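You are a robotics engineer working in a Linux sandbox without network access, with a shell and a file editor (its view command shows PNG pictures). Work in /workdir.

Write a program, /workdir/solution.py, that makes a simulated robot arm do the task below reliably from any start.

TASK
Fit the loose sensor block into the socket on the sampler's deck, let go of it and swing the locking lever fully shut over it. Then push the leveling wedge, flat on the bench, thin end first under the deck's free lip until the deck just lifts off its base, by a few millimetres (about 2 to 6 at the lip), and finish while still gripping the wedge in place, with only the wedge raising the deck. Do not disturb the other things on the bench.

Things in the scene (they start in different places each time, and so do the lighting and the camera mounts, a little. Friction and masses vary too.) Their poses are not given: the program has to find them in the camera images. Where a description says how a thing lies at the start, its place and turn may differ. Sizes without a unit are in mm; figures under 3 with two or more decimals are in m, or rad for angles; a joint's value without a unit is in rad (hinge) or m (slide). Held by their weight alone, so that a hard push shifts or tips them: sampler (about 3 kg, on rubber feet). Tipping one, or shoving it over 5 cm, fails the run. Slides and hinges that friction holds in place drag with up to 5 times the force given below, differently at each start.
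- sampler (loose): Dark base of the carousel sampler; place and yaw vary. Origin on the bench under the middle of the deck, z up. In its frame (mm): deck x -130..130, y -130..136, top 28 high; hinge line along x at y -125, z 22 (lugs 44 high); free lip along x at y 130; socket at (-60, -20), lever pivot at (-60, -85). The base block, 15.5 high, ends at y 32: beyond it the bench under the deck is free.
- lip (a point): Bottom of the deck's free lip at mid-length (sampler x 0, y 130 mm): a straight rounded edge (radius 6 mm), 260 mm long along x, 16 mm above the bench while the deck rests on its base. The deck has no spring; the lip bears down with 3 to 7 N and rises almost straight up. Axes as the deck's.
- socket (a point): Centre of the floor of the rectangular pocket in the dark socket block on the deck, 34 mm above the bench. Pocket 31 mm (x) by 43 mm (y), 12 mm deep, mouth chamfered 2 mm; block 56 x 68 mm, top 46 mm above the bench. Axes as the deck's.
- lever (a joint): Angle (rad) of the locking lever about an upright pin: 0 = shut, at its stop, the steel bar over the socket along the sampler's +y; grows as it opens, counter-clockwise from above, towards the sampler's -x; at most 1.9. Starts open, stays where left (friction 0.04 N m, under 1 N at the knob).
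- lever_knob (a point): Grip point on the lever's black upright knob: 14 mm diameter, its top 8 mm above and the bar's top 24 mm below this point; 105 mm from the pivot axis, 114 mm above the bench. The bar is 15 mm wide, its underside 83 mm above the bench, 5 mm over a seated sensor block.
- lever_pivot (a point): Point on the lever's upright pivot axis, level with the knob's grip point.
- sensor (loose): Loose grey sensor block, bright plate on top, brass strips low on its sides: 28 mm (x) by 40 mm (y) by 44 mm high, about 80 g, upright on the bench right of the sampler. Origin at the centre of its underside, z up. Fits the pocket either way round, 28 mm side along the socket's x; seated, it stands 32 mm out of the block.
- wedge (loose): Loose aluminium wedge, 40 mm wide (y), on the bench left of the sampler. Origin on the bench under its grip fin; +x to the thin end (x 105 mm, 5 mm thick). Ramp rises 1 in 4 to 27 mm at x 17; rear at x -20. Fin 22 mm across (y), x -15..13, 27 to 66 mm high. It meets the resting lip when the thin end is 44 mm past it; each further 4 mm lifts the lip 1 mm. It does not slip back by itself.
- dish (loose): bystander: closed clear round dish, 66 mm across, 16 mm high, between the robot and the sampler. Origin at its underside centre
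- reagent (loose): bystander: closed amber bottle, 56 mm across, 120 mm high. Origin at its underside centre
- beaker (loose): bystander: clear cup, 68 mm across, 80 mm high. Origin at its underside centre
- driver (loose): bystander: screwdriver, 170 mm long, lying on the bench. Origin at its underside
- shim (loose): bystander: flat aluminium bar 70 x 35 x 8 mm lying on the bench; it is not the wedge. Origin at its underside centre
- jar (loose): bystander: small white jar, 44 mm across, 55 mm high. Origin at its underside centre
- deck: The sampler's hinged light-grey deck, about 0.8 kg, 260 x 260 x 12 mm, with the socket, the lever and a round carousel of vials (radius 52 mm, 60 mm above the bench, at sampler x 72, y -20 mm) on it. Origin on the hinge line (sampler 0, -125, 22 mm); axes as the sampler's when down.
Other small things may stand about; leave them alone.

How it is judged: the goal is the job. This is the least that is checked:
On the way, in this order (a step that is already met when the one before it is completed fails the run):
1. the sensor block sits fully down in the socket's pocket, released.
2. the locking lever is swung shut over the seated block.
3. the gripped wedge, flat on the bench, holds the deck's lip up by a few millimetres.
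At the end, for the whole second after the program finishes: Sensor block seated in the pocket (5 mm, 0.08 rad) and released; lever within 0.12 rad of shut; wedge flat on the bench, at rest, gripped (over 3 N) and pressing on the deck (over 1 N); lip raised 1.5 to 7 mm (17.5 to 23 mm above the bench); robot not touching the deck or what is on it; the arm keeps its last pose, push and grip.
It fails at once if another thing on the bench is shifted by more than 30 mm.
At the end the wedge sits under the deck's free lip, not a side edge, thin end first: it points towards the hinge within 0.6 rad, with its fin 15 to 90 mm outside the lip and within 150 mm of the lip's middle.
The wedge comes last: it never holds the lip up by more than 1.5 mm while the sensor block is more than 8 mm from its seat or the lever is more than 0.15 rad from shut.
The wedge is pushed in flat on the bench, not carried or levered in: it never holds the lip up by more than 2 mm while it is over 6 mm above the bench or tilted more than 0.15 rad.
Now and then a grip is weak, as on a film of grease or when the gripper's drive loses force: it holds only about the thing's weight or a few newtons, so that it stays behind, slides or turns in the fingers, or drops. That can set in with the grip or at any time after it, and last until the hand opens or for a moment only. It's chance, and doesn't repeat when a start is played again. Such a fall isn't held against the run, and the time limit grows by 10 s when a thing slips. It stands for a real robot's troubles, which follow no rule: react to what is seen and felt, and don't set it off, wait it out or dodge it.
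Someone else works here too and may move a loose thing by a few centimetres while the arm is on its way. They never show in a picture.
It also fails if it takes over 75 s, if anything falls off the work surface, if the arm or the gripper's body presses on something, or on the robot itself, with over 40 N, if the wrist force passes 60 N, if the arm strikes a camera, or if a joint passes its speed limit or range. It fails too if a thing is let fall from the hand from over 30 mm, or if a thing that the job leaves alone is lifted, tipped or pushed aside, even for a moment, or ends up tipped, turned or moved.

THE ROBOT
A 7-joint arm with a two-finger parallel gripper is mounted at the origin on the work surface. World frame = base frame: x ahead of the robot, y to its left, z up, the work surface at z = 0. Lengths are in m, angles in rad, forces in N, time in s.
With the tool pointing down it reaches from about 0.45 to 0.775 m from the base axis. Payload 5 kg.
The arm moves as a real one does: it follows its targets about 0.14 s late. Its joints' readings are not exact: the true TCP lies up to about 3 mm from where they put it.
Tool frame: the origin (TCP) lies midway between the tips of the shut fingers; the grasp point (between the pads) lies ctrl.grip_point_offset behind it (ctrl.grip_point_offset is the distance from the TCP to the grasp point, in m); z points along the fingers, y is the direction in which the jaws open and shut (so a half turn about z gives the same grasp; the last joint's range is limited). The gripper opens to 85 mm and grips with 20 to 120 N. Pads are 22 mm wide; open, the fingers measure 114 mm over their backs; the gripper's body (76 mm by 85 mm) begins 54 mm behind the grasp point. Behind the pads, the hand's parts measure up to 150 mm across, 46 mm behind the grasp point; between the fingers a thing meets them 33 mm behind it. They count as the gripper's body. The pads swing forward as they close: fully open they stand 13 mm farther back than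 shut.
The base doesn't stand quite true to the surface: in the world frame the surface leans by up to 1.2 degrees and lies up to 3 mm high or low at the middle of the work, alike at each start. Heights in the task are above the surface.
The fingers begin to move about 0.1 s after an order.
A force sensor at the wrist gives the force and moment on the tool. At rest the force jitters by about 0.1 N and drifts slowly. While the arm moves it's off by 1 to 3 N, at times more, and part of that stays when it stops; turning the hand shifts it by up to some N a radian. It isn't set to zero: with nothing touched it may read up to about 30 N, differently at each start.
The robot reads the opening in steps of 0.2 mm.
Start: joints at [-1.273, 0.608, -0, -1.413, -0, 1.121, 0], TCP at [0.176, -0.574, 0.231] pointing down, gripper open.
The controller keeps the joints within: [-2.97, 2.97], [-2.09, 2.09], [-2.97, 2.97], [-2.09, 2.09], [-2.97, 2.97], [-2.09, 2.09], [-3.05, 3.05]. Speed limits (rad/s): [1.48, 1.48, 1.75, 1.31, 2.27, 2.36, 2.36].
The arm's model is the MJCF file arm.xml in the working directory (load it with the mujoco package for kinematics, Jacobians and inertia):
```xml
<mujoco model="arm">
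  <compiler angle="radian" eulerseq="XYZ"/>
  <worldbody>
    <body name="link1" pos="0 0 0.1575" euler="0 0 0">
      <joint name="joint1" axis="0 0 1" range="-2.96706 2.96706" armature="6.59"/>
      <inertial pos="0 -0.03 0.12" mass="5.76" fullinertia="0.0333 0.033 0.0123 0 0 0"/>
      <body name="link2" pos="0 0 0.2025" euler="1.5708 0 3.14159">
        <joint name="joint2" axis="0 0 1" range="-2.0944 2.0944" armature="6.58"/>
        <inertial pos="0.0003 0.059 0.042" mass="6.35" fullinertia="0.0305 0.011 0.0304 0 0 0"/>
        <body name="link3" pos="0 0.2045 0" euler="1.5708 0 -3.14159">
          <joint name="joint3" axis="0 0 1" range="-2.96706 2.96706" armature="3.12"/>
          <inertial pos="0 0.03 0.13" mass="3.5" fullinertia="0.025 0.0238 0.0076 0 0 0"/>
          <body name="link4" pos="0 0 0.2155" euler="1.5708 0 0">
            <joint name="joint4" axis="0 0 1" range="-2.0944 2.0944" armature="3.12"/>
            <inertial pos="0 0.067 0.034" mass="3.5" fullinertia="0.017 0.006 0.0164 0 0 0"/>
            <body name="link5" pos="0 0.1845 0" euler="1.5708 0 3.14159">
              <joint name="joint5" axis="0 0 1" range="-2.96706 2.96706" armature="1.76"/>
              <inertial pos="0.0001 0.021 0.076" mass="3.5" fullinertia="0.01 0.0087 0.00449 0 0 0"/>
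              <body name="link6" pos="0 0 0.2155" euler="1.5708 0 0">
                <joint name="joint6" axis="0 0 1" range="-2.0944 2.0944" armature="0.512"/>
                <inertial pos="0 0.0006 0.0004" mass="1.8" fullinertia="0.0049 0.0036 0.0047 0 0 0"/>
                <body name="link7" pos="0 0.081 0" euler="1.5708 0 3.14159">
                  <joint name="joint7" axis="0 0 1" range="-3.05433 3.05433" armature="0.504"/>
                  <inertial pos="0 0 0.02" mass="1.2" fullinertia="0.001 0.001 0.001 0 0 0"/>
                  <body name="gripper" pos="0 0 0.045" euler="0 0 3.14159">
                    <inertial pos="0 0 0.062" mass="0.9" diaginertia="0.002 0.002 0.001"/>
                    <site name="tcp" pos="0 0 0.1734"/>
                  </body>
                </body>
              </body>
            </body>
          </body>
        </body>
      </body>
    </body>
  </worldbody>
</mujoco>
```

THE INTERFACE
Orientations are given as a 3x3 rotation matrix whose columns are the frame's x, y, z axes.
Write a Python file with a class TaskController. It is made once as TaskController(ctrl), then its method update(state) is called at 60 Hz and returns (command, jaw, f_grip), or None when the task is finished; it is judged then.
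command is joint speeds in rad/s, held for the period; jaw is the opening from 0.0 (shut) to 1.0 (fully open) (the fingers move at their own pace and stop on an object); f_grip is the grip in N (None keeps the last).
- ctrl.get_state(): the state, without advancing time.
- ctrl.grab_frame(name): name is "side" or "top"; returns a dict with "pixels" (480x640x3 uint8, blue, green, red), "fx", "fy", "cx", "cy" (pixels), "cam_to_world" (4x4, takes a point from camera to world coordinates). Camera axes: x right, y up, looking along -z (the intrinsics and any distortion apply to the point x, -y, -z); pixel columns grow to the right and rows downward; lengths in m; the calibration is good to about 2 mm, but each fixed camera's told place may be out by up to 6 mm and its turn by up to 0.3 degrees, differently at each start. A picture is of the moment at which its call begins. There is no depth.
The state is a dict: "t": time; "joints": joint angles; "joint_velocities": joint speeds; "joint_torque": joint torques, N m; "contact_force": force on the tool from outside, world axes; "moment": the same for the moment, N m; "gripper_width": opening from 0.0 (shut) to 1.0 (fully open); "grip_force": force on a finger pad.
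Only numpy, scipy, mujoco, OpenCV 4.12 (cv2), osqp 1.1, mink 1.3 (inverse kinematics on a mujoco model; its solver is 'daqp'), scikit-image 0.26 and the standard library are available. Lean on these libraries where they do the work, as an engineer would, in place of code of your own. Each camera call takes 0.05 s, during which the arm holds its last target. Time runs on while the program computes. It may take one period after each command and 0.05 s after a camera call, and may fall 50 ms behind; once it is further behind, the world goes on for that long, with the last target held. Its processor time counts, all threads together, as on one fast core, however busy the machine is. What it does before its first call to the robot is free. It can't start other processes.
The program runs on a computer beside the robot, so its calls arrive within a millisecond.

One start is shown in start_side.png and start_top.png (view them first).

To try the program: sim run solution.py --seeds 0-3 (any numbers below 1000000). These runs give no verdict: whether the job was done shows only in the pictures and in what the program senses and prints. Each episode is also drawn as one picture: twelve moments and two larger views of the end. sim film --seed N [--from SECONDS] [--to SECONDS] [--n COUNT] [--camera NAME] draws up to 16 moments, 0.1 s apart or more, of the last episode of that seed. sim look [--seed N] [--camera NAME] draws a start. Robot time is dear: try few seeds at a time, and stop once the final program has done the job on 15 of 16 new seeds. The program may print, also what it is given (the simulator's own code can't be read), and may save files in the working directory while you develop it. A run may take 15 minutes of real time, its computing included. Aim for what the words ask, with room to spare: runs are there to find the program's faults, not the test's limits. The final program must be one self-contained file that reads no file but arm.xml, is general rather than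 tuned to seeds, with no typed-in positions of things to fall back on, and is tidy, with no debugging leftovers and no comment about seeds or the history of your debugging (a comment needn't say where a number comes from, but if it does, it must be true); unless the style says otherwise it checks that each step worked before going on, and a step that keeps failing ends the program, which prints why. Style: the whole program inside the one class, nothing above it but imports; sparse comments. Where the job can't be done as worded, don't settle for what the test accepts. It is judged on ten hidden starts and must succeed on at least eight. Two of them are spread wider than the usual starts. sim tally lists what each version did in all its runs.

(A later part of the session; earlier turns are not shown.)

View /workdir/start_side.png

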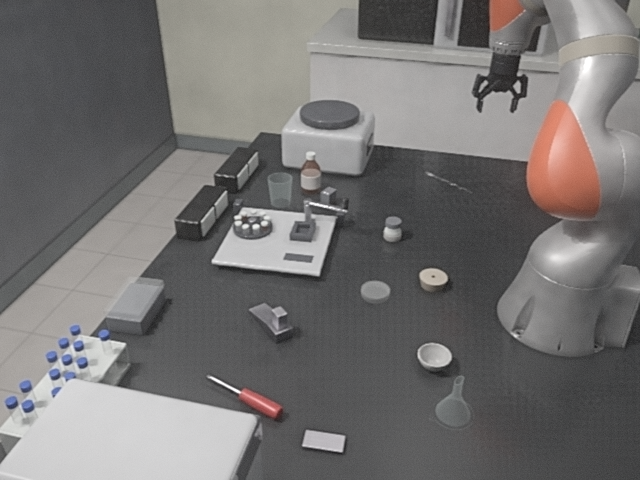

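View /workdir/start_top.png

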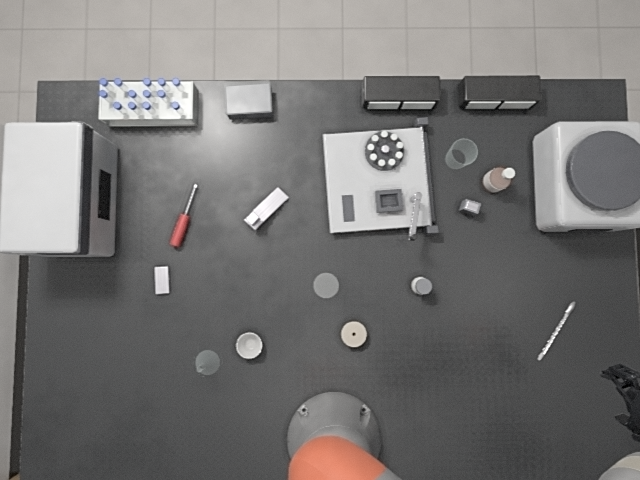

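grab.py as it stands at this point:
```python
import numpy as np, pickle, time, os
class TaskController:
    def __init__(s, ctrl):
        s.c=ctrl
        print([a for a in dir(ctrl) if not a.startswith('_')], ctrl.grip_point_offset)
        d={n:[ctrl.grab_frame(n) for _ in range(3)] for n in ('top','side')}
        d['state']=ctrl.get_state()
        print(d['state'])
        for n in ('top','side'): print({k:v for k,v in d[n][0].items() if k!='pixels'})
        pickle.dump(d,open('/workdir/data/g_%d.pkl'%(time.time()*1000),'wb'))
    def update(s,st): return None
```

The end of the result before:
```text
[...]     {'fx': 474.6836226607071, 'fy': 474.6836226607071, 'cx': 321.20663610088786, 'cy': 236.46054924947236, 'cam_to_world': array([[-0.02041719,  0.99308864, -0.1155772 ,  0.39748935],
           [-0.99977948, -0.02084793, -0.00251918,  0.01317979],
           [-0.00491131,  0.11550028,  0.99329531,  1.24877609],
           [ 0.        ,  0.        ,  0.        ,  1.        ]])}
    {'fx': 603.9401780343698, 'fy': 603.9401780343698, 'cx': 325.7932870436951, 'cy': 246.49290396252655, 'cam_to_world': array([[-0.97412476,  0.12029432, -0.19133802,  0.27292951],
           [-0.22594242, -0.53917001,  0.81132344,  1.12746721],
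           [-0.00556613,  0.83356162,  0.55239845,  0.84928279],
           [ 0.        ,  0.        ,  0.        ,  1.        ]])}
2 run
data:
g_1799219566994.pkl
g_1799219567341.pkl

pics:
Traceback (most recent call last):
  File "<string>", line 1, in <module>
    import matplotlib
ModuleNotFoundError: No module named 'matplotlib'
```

```bash
cd /workdir; rm data/*; cat > grab.py <<'E'
import numpy as np, pickle, time, os
class TaskController:
    def __init__(s, ctrl):
        d={n:[ctrl.grab_frame(n) for _ in range(2)] for n in ('top','side')}
        d['state']=ctrl.get_state()
        pickle.dump(d,open('/workdir/data/last.pkl','wb'))
    def update(s,st): return None
E
for i in $(seq 0 23); do sim run grab.py --seeds $i >/dev/null; mv data/last.pkl data/s$i.pkl; done; ls data pics
cat > mont.py <<'E'
import pickle,cv2,numpy as np
for n in ('top','side'):
  for k in range(2):
    ims=[]
    for i in range(k*12,k*12+12):
        im=pickle.load(open(f'data/s{i}.pkl','rb'))[n][0]['pixels'].copy()
        im=im[50:370,80:600].copy() if n=='top' else im[120:440,60:580].copy()
        cv2.putText(im,str(i),(5,20),0,0.7,(0,255,255),2); ims.append(im)
    cv2.imwrite(f'pics/m_{n}{k}.png',np.vstack([np.hstack(ims[j*3:j*3+3]) for j in range(4)]))
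E
python mont.py
```

View /workdir/pics/m_top0.png

View /workdir/pics/m_top1.png

View /workdir/pics/m_side0.png

```text
data:
s0.pkl
s1.pkl
s10.pkl
s11.pkl
s12.pkl
s13.pkl
s14.pkl
s15.pkl
s16.pkl
s17.pkl
s18.pkl
s19.pkl
s2.pkl
s20.pkl
s21.pkl
s22.pkl
s23.pkl
s3.pkl
s4.pkl
s5.pkl
s6.pkl
s7.pkl
s8.pkl
s9.pkl

pics:
```

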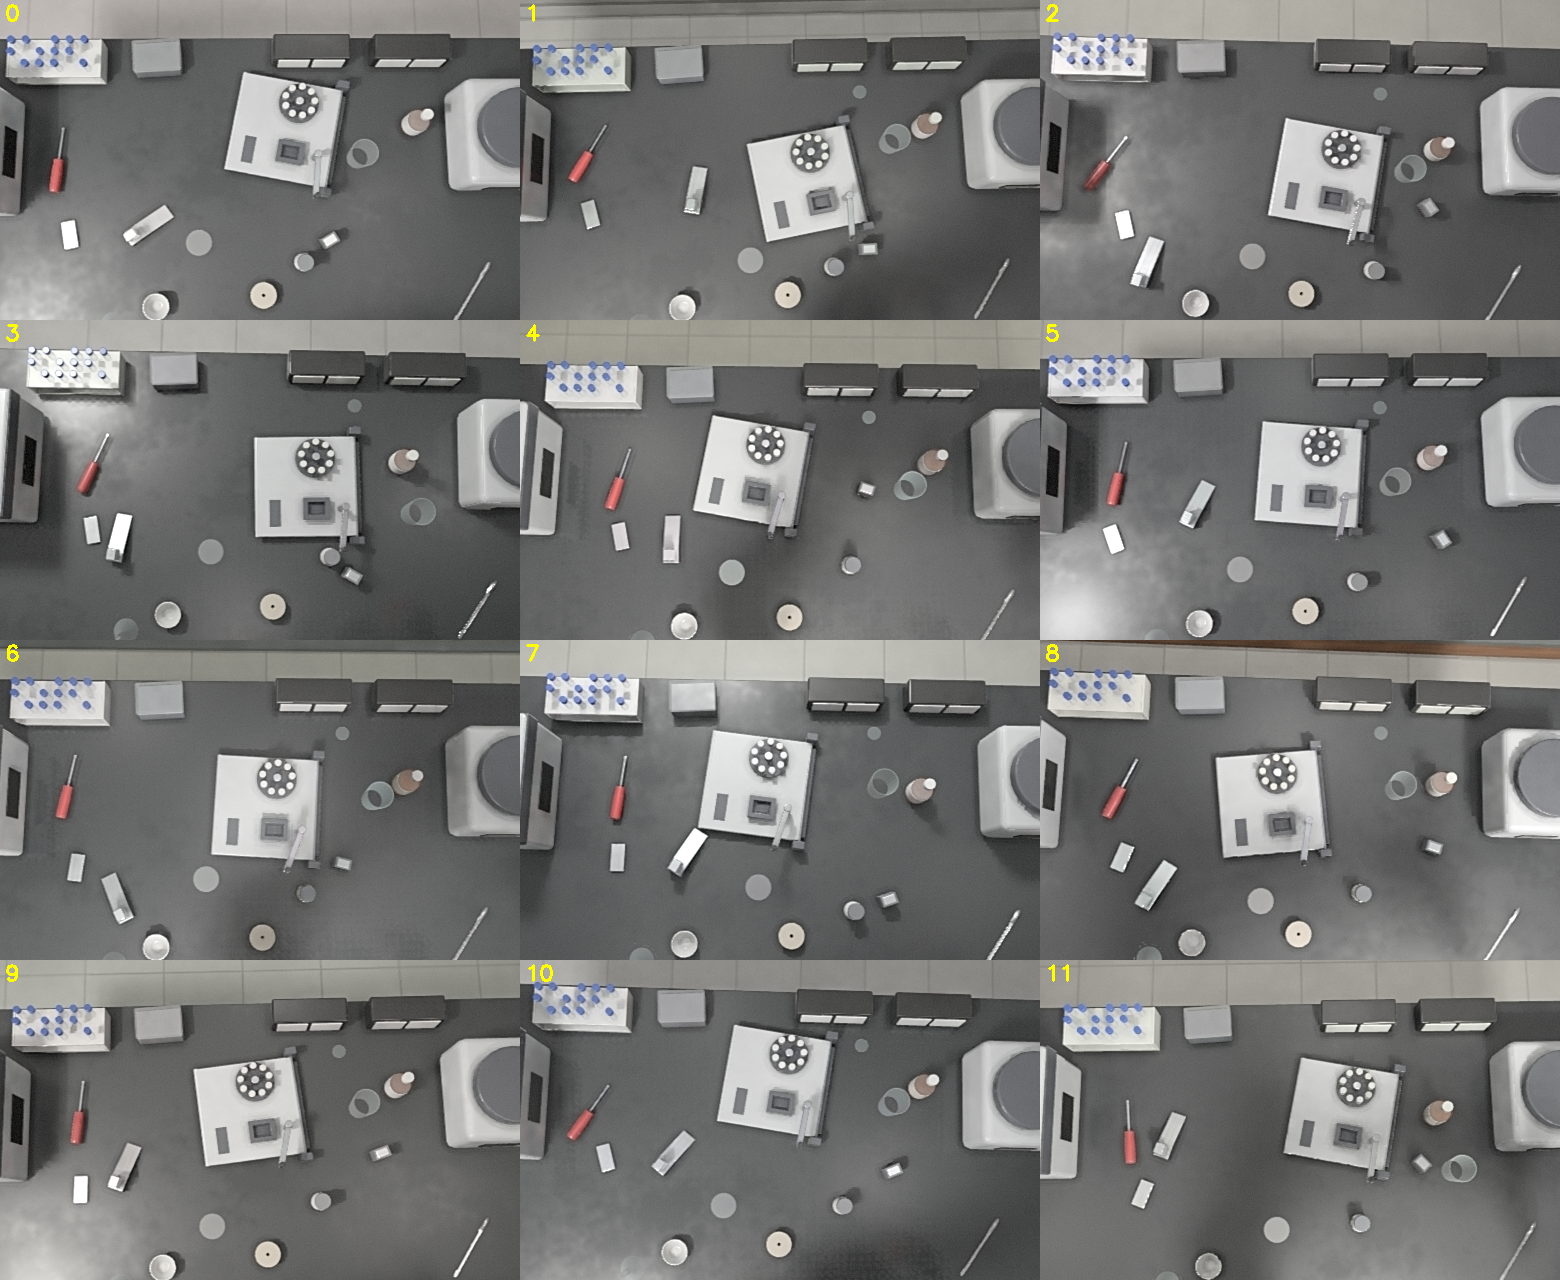

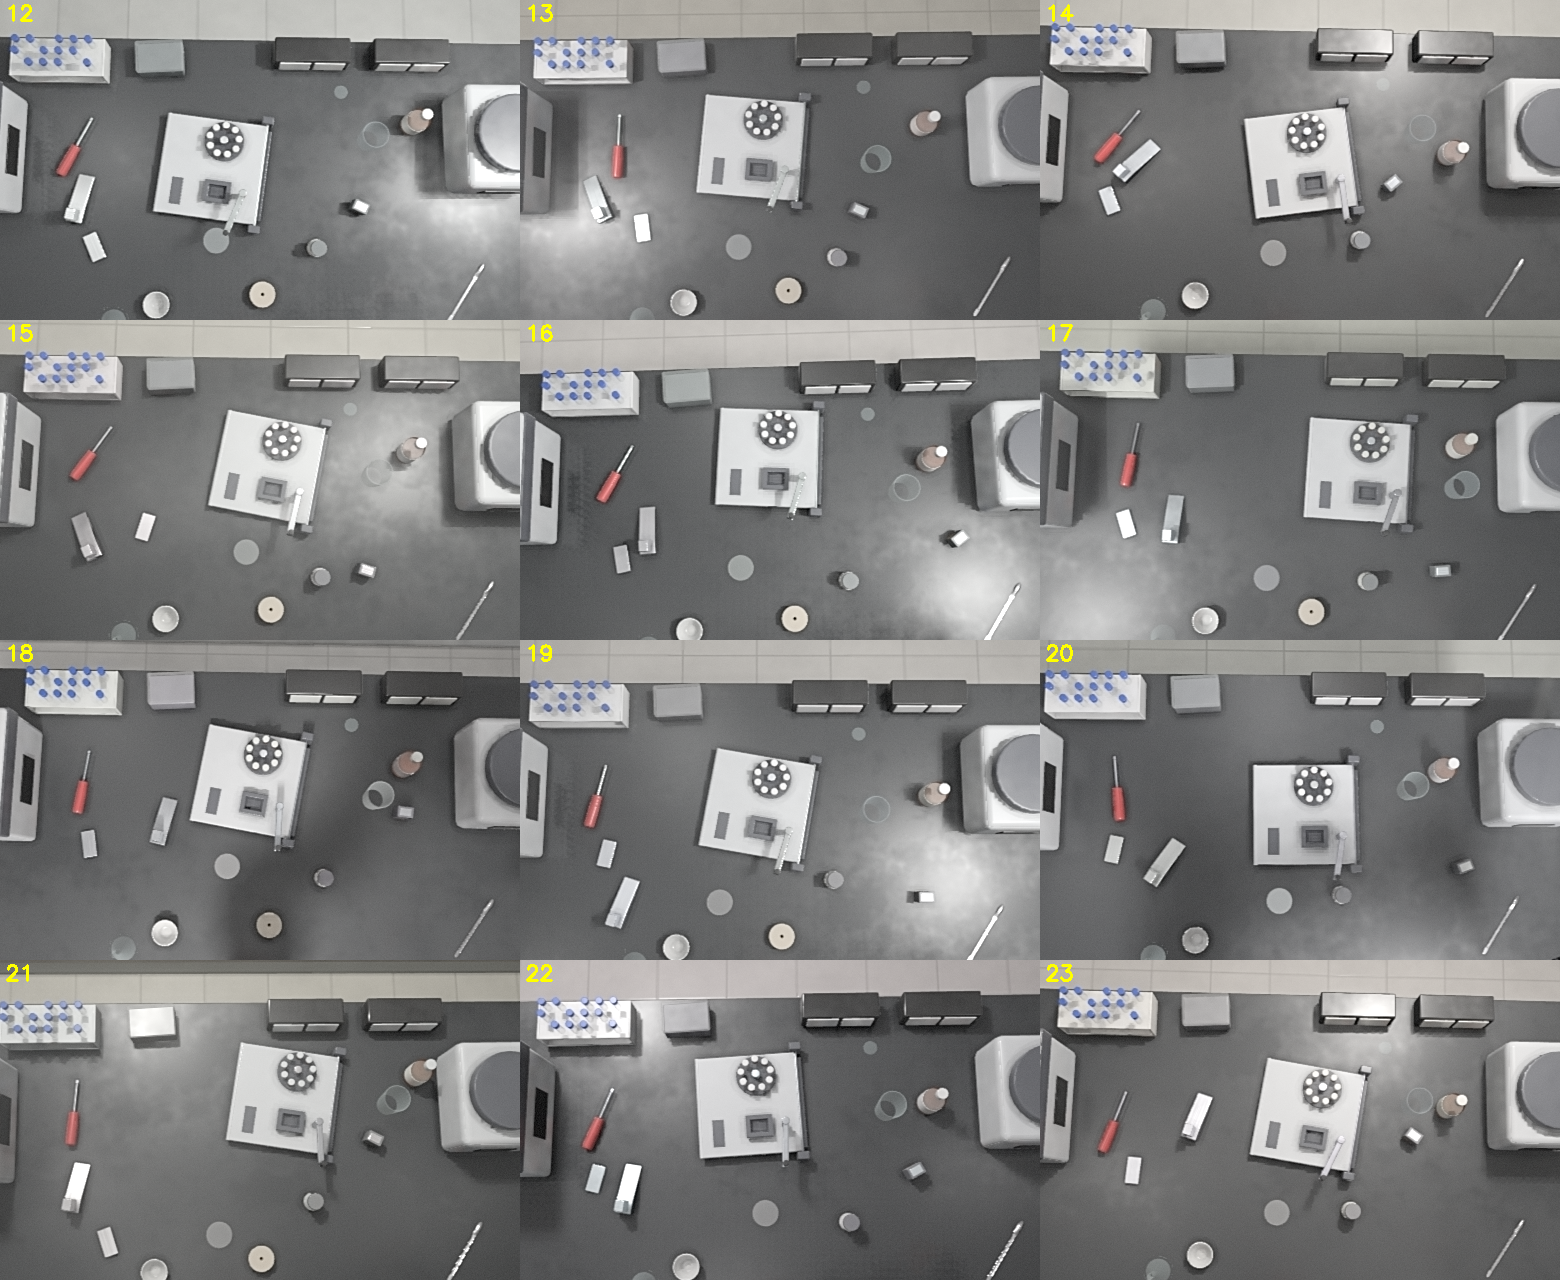

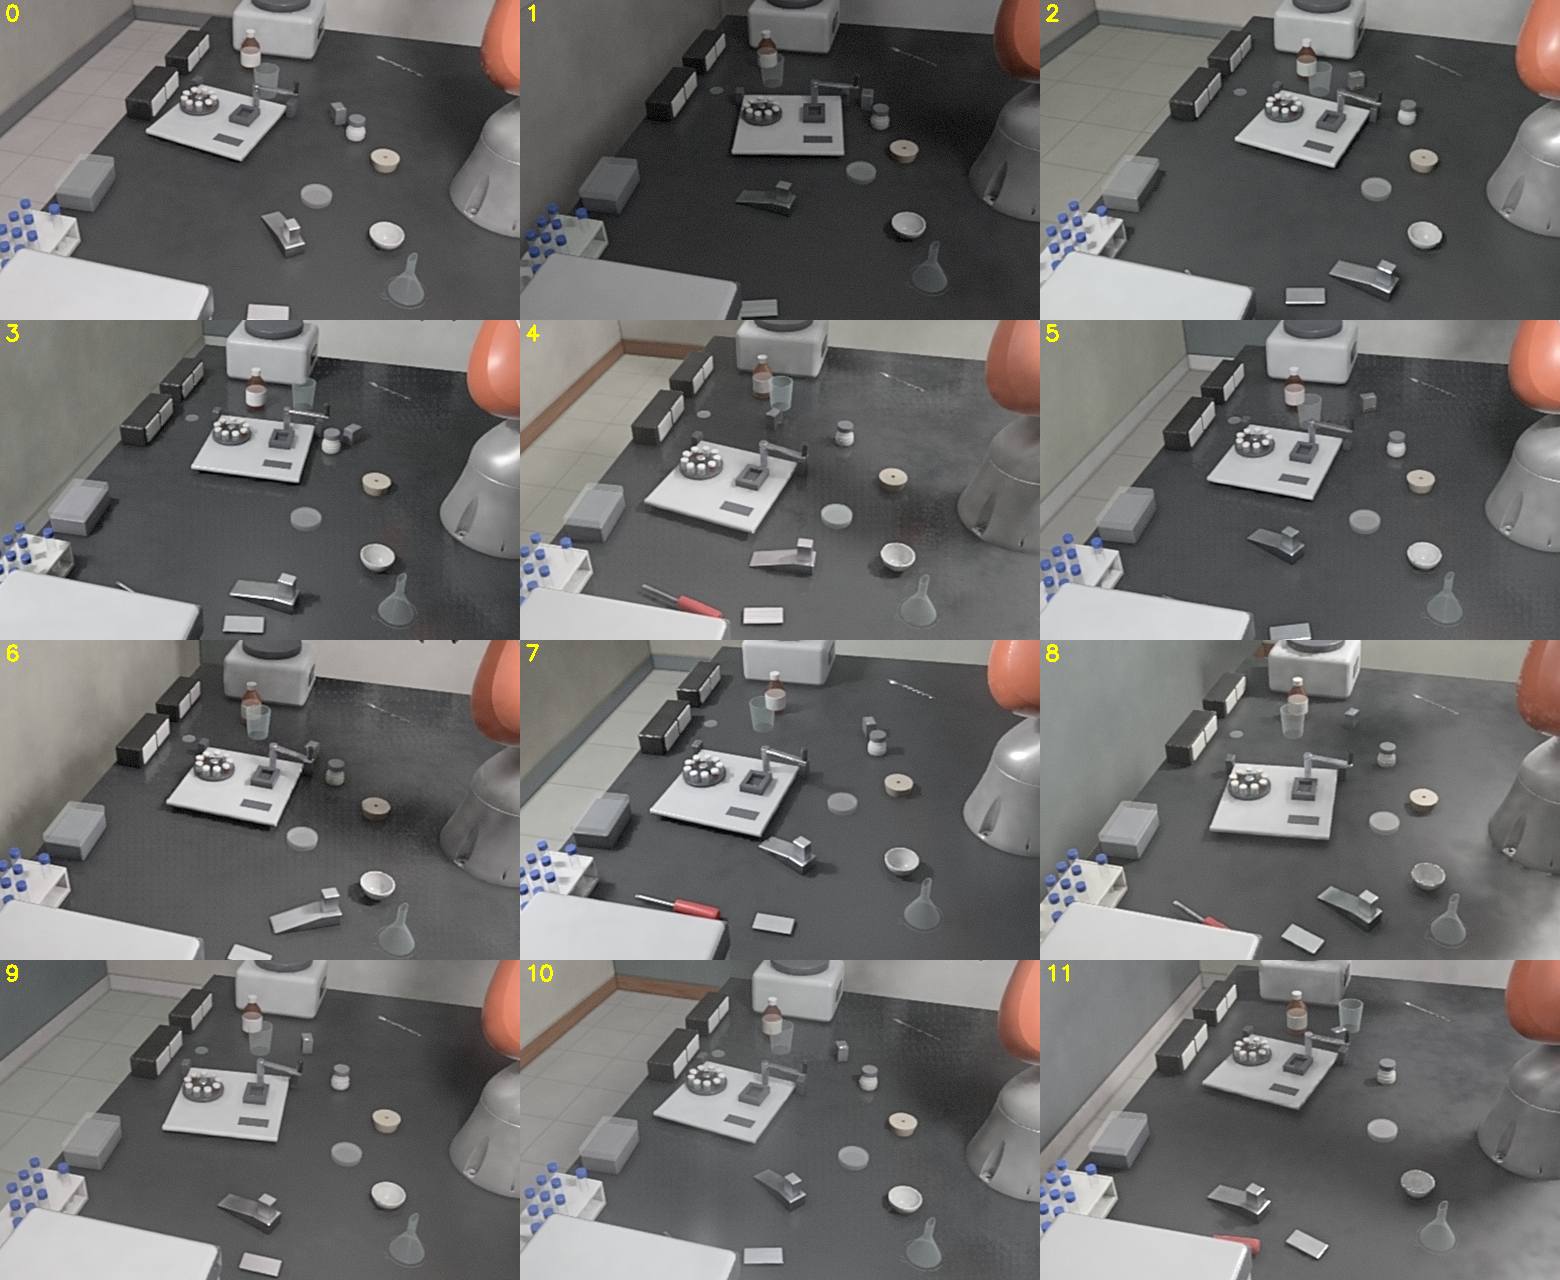

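```bash
cd /workdir; cat > z.py <<'E'
import pickle,cv2,numpy as np
def L(i,n): 
    d=pickle.load(open(f'data/s{i}.pkl','rb'))[n]; return ((d[0]['pixels'].astype(float)+d[1]['pixels'])/2).astype(np.uint8)
a=cv2.resize(L(0,'top')[110:330,280:500],None,fx=4,fy=4,interpolation=cv2.INTER_CUBIC)
b=cv2.resize(L(0,'side')[170:390,200:440],None,fx=4,fy=4,interpolation=cv2.INTER_CUBIC)
cv2.imwrite('pics/z.png',np.hstack([a,b]))
sp={0:(331,240),1:(348,248),2:(388,207),3:(352,256),4:(346,169),5:(401,218),6:(343,223),7:(369,260),8:(392,206),9:(381,192),10:(373,209),11:(382,203),12:(359,206),13:(339,210),14:(353,183),15:(366,250),16:(439,218),17:(401,250),18:(405,172),19:(404,256),20:(425,226),21:(373,178),22:(395,210),23:(373,176)}
ims=[cv2.resize(L(i,'top')[v+50-20:v+50+20,u+80-20:u+80+20],None,fx=6,fy=6,interpolation=cv2.INTER_CUBIC) for i,(u,v) in sp.items()]
cv2.imwrite('pics/z2.png',np.vstack([np.hstack(ims[j*6:j*6+6]) for j in range(4)]))
d=pickle.load(open(f'data/s0.pkl','rb'))['top']; print((d[0]['pixels'].astype(float)-d[1]['pixels']).std())
E
python z.py
```

View /workdir/pics/z.png

View /workdir/pics/z2.png

```text
2.622178322837442
```

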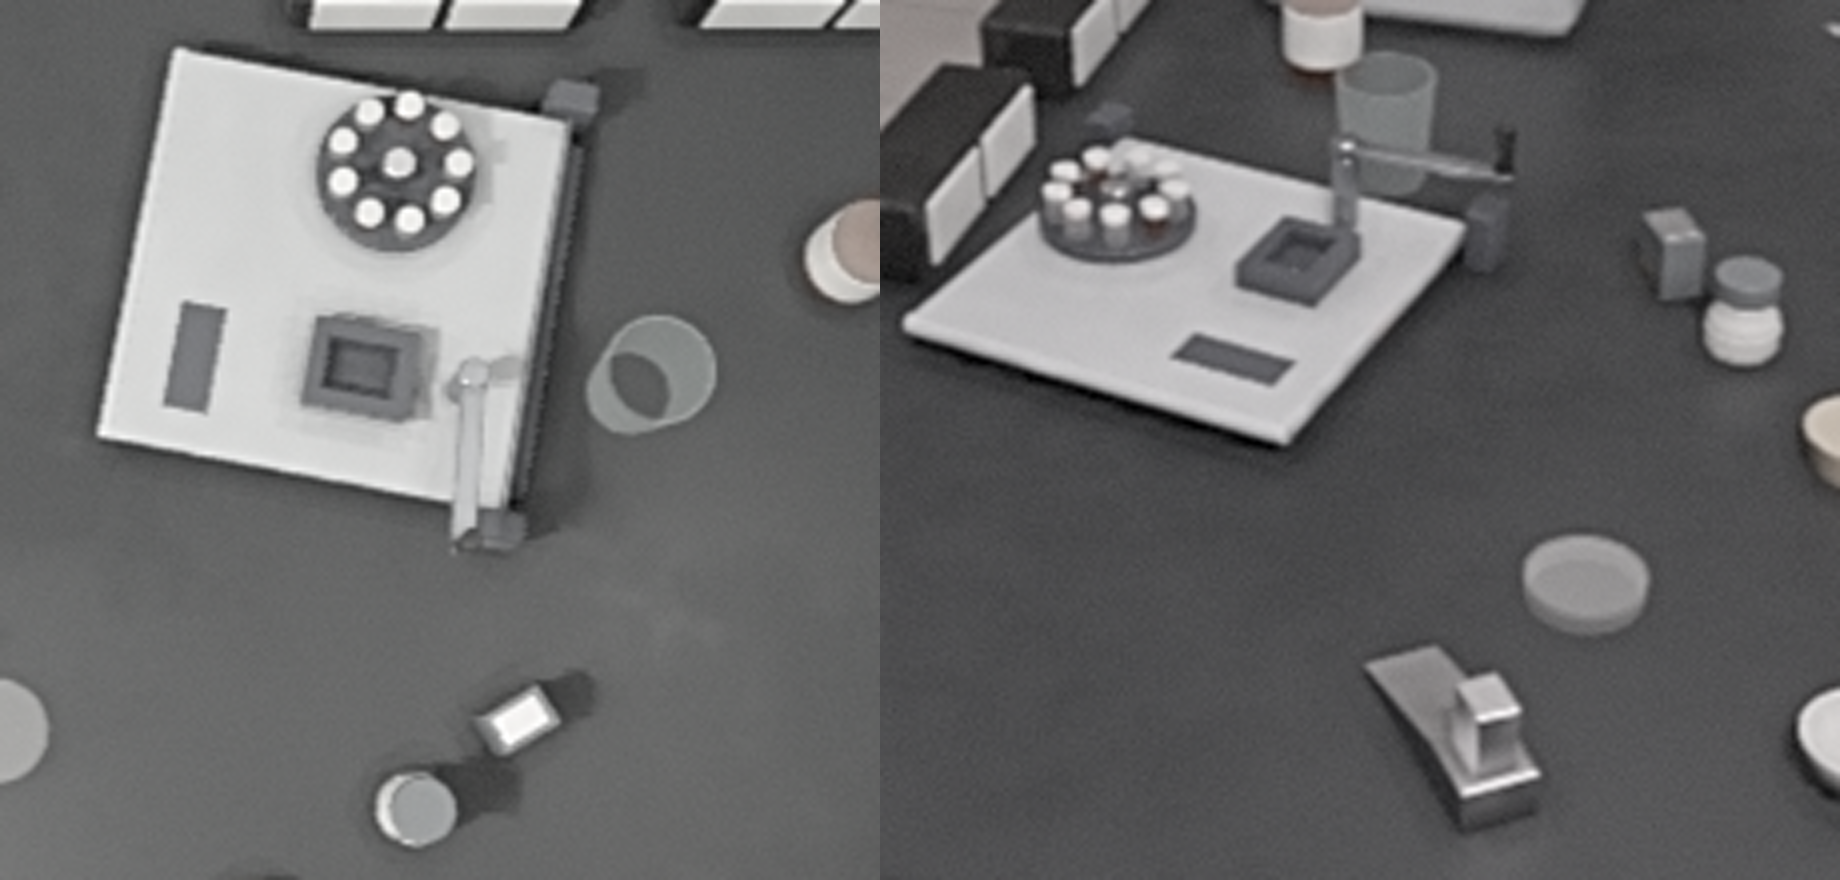

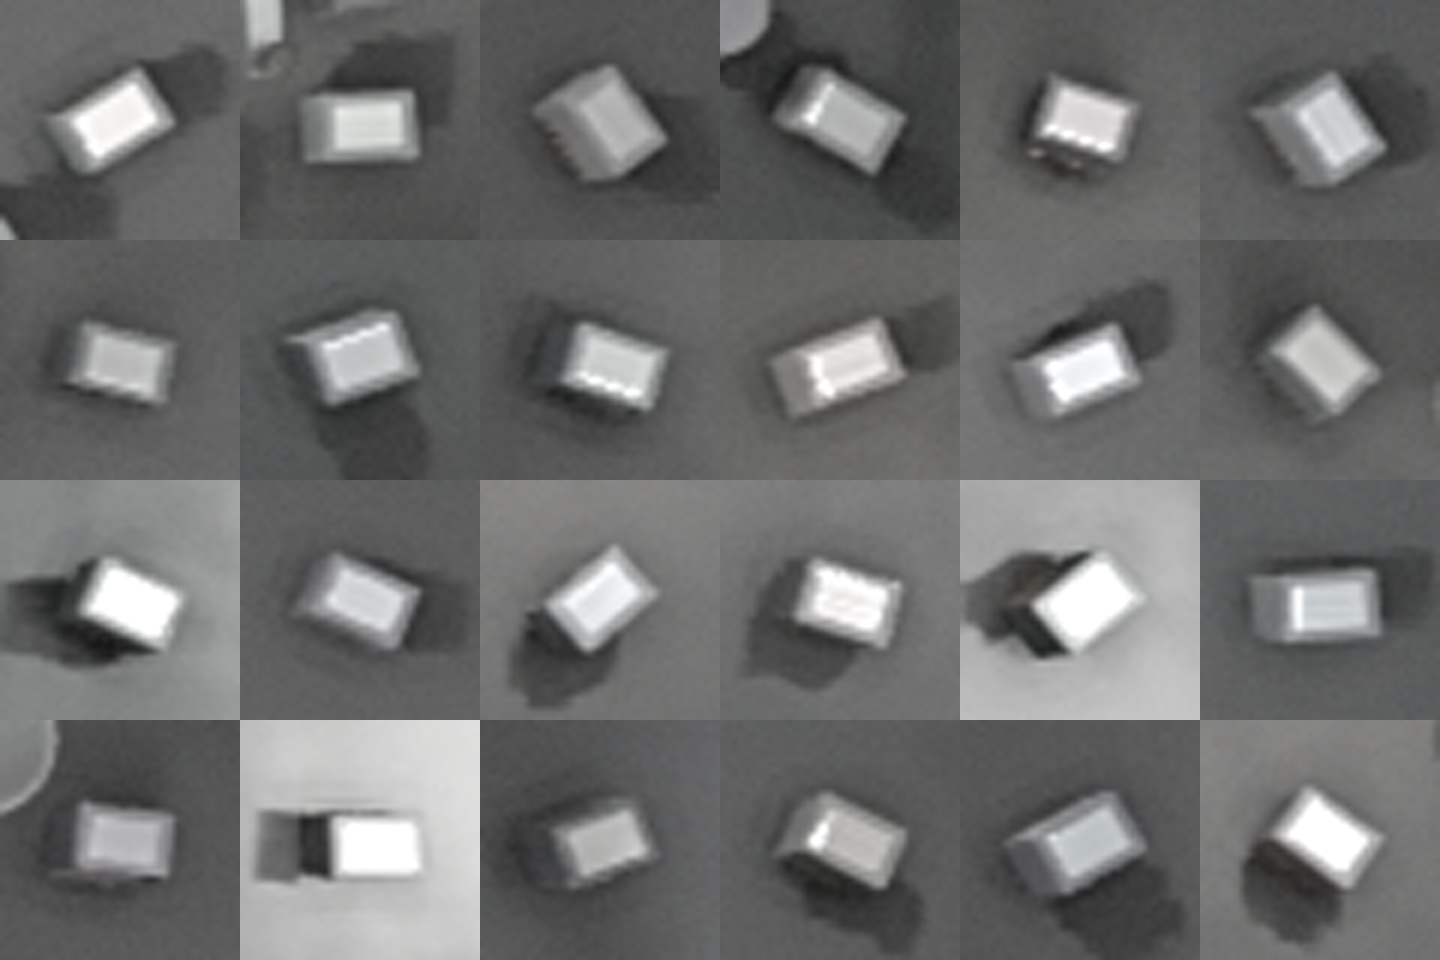

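```bash
cd /workdir; cat > probe.py <<'E'
import numpy as np, pickle, mujoco, mink
from scipy.spatial.transform import Rotation as Rot
class TaskController:
    DT=1/60
    def __init__(s, ctrl):
        s.m=mujoco.MjModel.from_xml_path('arm.xml'); s.d=mujoco.MjData(s.m)
        s.cfg=mink.Configuration(s.m)
        s.task=mink.FrameTask('tcp','site',1.0,0.3,lm_damping=1e-3)
        s.post=mink.PostureTask(s.m,cost=np.array([0,0,.02,0,0,0,0])); s.post.set_target(np.zeros(7))
        v=np.array([1.48,1.48,1.75,1.31,2.27,2.36,2.36])*.85
        s.lim=[mink.ConfigurationLimit(s.m,min_distance_from_limits=.02),mink.VelocityLimit(s.m,{f'joint{i+1}':v[i] for i in range(7)})]
        s.c=ctrl; s.st=ctrl.get_state(); s.cfg.update(s.st['joints'])
        T=s.cfg.get_transform_frame_to_world('tcp','site').as_matrix(); print(T)
        s.p=np.r_[T[:3,3],np.arctan2(T[1,0],T[0,0])]; s.jaw=0; s.log=[]; s.tag=0; s.fr=[]
        s.g=s.run()
    def tcp(s):
        s.d.qpos[:]=s.st['joints']; mujoco.mj_kinematics(s.m,s.d); return s.d.site_xpos[0].copy()
    def step(s,p):
        s.p=p.copy(); R=Rot.from_euler('z',p[3]).as_matrix()@np.diag([1,-1,-1.])
        s.task.set_target(mink.SE3.from_rotation_and_translation(mink.SO3.from_matrix(R),p[:3]))
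        v=mink.solve_ik(s.cfg,[s.task,s.post],s.DT,'daqp',1e-6,limits=s.lim); s.cfg.integrate_inplace(v,s.DT)
        return v
    def move(s,p,T):
        a=s.p.copy(); p=np.array(p,float); n=int(T*60)
        for i in range(1,n+1):
            u=i/n; yield s.step(a+(p-a)*u**3*(10-15*u+6*u*u))
    def wait(s,T):
        for i in range(int(T*60)): yield s.step(s.p)
    def run(s):
        y=s.p[3]
        for k,(x,yy,v) in enumerate([(.40,-.48,.01),(.62,-.42,.02),(.50,-.05,.01),(.55,.1,.03),(.72,.18,.01),(.40,.40,.02),(.62,.33,.01)]):
            s.tag=0
            yield from s.move([*s.p[:2],.16,y],.8)
            y=np.arctan2(yy,x)+np.pi if y>0 else np.arctan2(yy,x)-np.pi
            yield from s.move([x,yy,.16,y],1.8)
            yield from s.wait(.3)
            s.fr.append((s.st['joints'],s.c.grab_frame('top'),s.c.grab_frame('side')))
            yield from s.move([x,yy,.018,y],1.)
            yield from s.wait(.4)
            f0=s.st['contact_force'].copy(); s.tag=k+1
            while s.st['contact_force'][2]-f0[2]<5 and s.p[2]>-.02:
                yield s.step(s.p-[0,0,v/60,0])
            print(k,s.tcp(),s.p)
            if v<.015: yield from s.wait(.4)
            else: yield from s.move(s.p+[0,0,v*.14,0],.05); yield from s.wait(.35)
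            print('  ',s.tcp(),s.st['contact_force']-f0)
        pickle.dump((s.log,s.fr),open('data/probe.pkl','wb'))
    def update(s,st):
        s.st=st; s.log.append((s.tag,s.p.copy(),s.tcp(),s.cfg.q.copy(),dict(st)))
        v=next(s.g,None)
        return None if v is None else (v,s.jaw,40)
E
sim run probe.py --seeds 0; ls pics
```

```text
seed 0: stopped at 19.49 s: the force at the wrist passed 60 N (19.49 s)
  peaks (forces smoothed over 0.04 s; joint_speed as a share of its limit): {'wrist_N': 60.84, 'joint_speed': 0.85}
  printed:
    [[ 2.93378335e-01 -9.55996417e-01  6.23827940e-05  1.76067371e-01]
     [-9.55996414e-01 -2.93378339e-01 -8.31752076e-05 -5.73604099e-01]
     [ 9.78169609e-05 -3.52359234e-05 -9.99999995e-01  2.31333760e-01]
     [ 0.00000000e+00  0.00000000e+00  0.00000000e+00  1.00000000e+00]]
    0 [ 0.39988264 -0.48007261 -0.00104458] [ 4.00000000e-01 -4.80000000e-01 -2.33333333e-03 -4.01765070e+00]
       [ 0.39995173 -0.48009775 -0.00130461] [-8.44172408  9.83635547 40.13389576]
    1 [ 0.61965277 -0.42016773 -0.00408081] [ 0.62       -0.42       -0.00666667 -3.73700253]
       [ 0.61967256 -0.42007318 -0.0038605 ] [-0.73340738  0.84547194  2.42736658]
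    2 [ 0.49995829 -0.05010714 -0.00135542] [ 5.00000000e-01 -5.00000000e-02 -2.66666667e-03 -3.24126131e+00]
seed 0 drawn, picture: /workdir/pics/film_27_0.png
1 run
film_27_0.png
m_side0.png
m_side1.png
m_top0.png
m_top1.png
z.png
z2.png
```

```bash
cd /workdir; python - <<'E'
s=open('probe.py').read()
s=s.replace("[(.40,-.48,.01),(.62,-.42,.02),(.50,-.05,.01),(.55,.1,.03),(.72,.18,.01),(.40,.40,.02),(.62,.33,.01)]","[(.40,-.48,.006),(.50,-.05,.01),(.72,.18,.015),(.40,.42,.01),(.66,.33,.02)]")
s=s.replace("""            if v<.015: yield from s.wait(.4)
            else: yield from s.move(s.p+[0,0,v*.14,0],.05); yield from s.wait(.35)
""","""            s.p[2]=s.tcp()[2]+.0005; yield from s.wait(.5)
            pickle.dump((s.log,s.fr),open('data/probe.pkl','wb'))
""").replace("[2]<5","[2]<3").replace(".018,y",".012,y")
open('probe.py','w').write(s)
E
sim run probe.py --seeds 0
cat > plot.py <<'E'
import numpy as np,cv2
def plot(fn,t,panels,W=1500,H=220):
    ims=[];cols=[(0,0,255),(0,160,0),(255,0,0),(0,0,0),(200,0,200),(0,160,200),(120,120,120)]
    t=np.asarray(t)
    for name,Y in panels:
        Y=np.asarray(Y,float).reshape(len(t),-1);im=np.full((H,W,3),255,np.uint8);lo,hi=np.nanmin(Y),np.nanmax(Y)+1e-9
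        for g in np.linspace(lo,hi,5):
            y=int(H-10-(g-lo)/(hi-lo)*(H-20));cv2.line(im,(60,y),(W,y),(220,220,220));cv2.putText(im,'%.3g'%g,(0,y+4),0,.4,(0,0,0))
        for g in np.linspace(t[0],t[-1],16):
            x=int(60+(g-t[0])/(t[-1]-t[0])*(W-70));cv2.line(im,(x,0),(x,H),(230,230,230));cv2.putText(im,'%.1f'%g,(x,H-2),0,.35,(0,0,0))
        for k in range(Y.shape[1]):
            cv2.polylines(im,[np.c_[60+(t-t[0])/(t[-1]-t[0])*(W-70),H-10-(Y[:,k]-lo)/(hi-lo)*(H-20)].astype(np.int32)],False,cols[k%7],1,cv2.LINE_AA)
        cv2.putText(im,name,(70,14),0,.5,(0,0,0));ims.append(im)
    cv2.imwrite(fn,np.vstack(ims))
E
python - <<'E'
import pickle,numpy as np,cv2
from plot import plot
log,fr=pickle.load(open('data/probe.pkl','rb'))
t=np.array([l[4]['t'] for l in log]);F=np.array([l[4]['contact_force'] for l in log]);M=np.array([l[4]['moment'] for l in log])
P=np.array([l[1][:3] for l in log]);X=np.array([l[2] for l in log])
plot('pics/p.png',t,[('F',np.clip(F-F[0],-8,15)),('M',M-M[0]),('X',X),('err',np.clip(P-X,-.004,.004)),('w',[l[4]['gripper_width'] for l in log])])
tag=np.array([l[0] for l in log])
for k in (3,5):
  i=np.where((tag==k))[0]; j=i[np.argmin(P[i,2])]
  for n in range(j-4,j+16): print(round(t[n],3),(P[n,2]*1e3).round(2),(X[n,2]*1e3).round(2),(F[n]-F[i[0]]).round(1))
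print(np.unique(np.diff(t).round(4),return_counts=True))
cv2.imwrite('pics/z.png',np.vstack([np.hstack([f[k]['pixels'] for f in fr[:3]]) for k in (1,2)]))
E
```

View /workdir/pics/p.png

View /workdir/pics/z.png

```text
seed 0: ran (32.05 s, 0.1 s of it while the program computed)
  peaks (forces smoothed over 0.04 s; joint_speed as a share of its limit): {'wrist_N': 27.07, 'joint_speed': 0.85}
  printed:
    [[ 2.93378335e-01 -9.55996417e-01  6.23827940e-05  1.76067371e-01]
     [-9.55996414e-01 -2.93378339e-01 -8.31752076e-05 -5.73604099e-01]
     [ 9.78169609e-05 -3.52359234e-05 -9.99999995e-01  2.31333760e-01]
     [ 0.00000000e+00  0.00000000e+00  0.00000000e+00  1.00000000e+00]]
    0 [ 0.39990218 -0.48001038 -0.00105535] [ 4.0000000e-01 -4.8000000e-01 -1.8000000e-03 -4.0176507e+00]
       [ 0.3998675  -0.47999963 -0.00060113] [-0.0098263   0.10810885 -0.05776579]
    1 [ 0.49996224 -0.05004214 -0.00124705] [ 5.00000000e-01 -5.00000000e-02 -2.50000000e-03 -3.24126131e+00]
       [ 0.49995228 -0.05010054 -0.00077286] [ 0.03249444 -0.08469588  0.16907078]
    2 [ 0.71991516  0.17966159 -0.00361337] [ 0.72        0.18       -0.0055     -2.89661399]
       [ 0.71985481  0.1796809  -0.00319569] [ 0.13726131 -0.12539148 -0.02355726]
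    3 [0.39998447 0.41991643 0.00942139] [ 0.4         0.42        0.00816667 -2.33180908]
       [0.40003373 0.41983736 0.00986539] [ 0.00677723 -0.05053513  0.2747781 ]
    4 [ 0.65996985  0.32973505 -0.00239802] [ 0.66        0.33       -0.005      -2.67794504]
       [ 0.65998623  0.32967395 -0.00193485] [0.18453487 0.14478247 0.12837072]
seed 0 drawn, picture: /workdir/pics/film_28_0.png
1 run
19.05 -4.5 -2.59 [ 0.1 -0.4  0.1]
19.067 -4.75 -2.84 [-0.3 -0.3 -0.2]
19.083 -5.0 -3.1 [-0.2 -0.2 -0.5]
19.1 -5.25 -3.31 [ 0.1 -0.3  0.1]
19.117 -5.5 -3.61 [-1.6 -0.4 12.8]
19.133 -3.11 -3.72 [-6.2 -1.9 18.3]
19.15 -3.11 -3.7 [-7.6 -2.2 25.6]
19.167 -3.11 -3.7 [-7.1 -2.  21.7]
19.183 -3.11 -3.61 [-5.5 -1.5 13.9]
19.2 -3.11 -3.52 [-3.9 -1.   9.3]
19.217 -3.11 -3.53 [-3.  -0.5  5.7]
19.233 -3.11 -3.52 [-2.1 -0.2  3.3]
19.25 -3.11 -3.45 [-1.2 -0.1  1.4]
19.267 -3.11 -3.43 [-0.3  0.   0.1]
19.283 -3.11 -3.43 [-0.   0.  -0.1]
19.3 -3.11 -3.37 [-0.1 -0.   0. ]
19.317 -3.11 -3.31 [ 0.1 -0.1 -0.1]
19.333 -3.11 -3.29 [-0.  -0.1 -0.3]
19.35 -3.11 -3.28 [ 0.1 -0.1 -0.2]
19.367 -3.11 -3.24 [ 0.  -0.1 -0.1]
30.083 -3.67 -1.13 [ 0.1 -0.  -0. ]
30.1 -4.0 -1.46 [-0.4 -0.3  0.5]
30.117 -4.33 -1.77 [-0.2 -0.2  0.6]
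30.133 -4.67 -2.16 [-0.5  0.   0.4]
30.15 -5.0 -2.4 [-4.3 -1.9 26. ]
30.167 -1.9 -2.52 [-8.5 -4.6 28.6]
30.183 -1.9 -2.57 [-10.5  -5.5  33.4]
30.2 -1.9 -2.53 [-9.9 -5.1 33.3]
30.217 -1.9 -2.4 [-7.7 -3.9 20.9]
30.233 -1.9 -2.39 [-5.8 -2.8 14.3]
30.25 -1.9 -2.29 [-4.6 -2.  10.1]
30.267 -1.9 -2.24 [-3.2 -1.2  6.5]
30.283 -1.9 -2.22 [-2.2 -0.7  4.1]
30.3 -1.9 -2.21 [-1.3 -0.4  2. ]
30.317 -1.9 -2.2 [-1.  -0.1  0.9]
30.333 -1.9 -2.19 [-0.3  0.1  0.3]
30.35 -1.9 -2.13 [ 0.2  0.2 -0.3]
30.367 -1.9 -2.09 [ 0.1  0.1 -0.1]
30.383 -1.9 -2.1 [ 0.3  0.2 -0.2]
30.4 -1.9 -2.07 [ 0.2  0.1 -0. ]
(array([0.0166, 0.0167, 0.1166, 0.1167]), array([ 602, 1202,    1,    4]))
```

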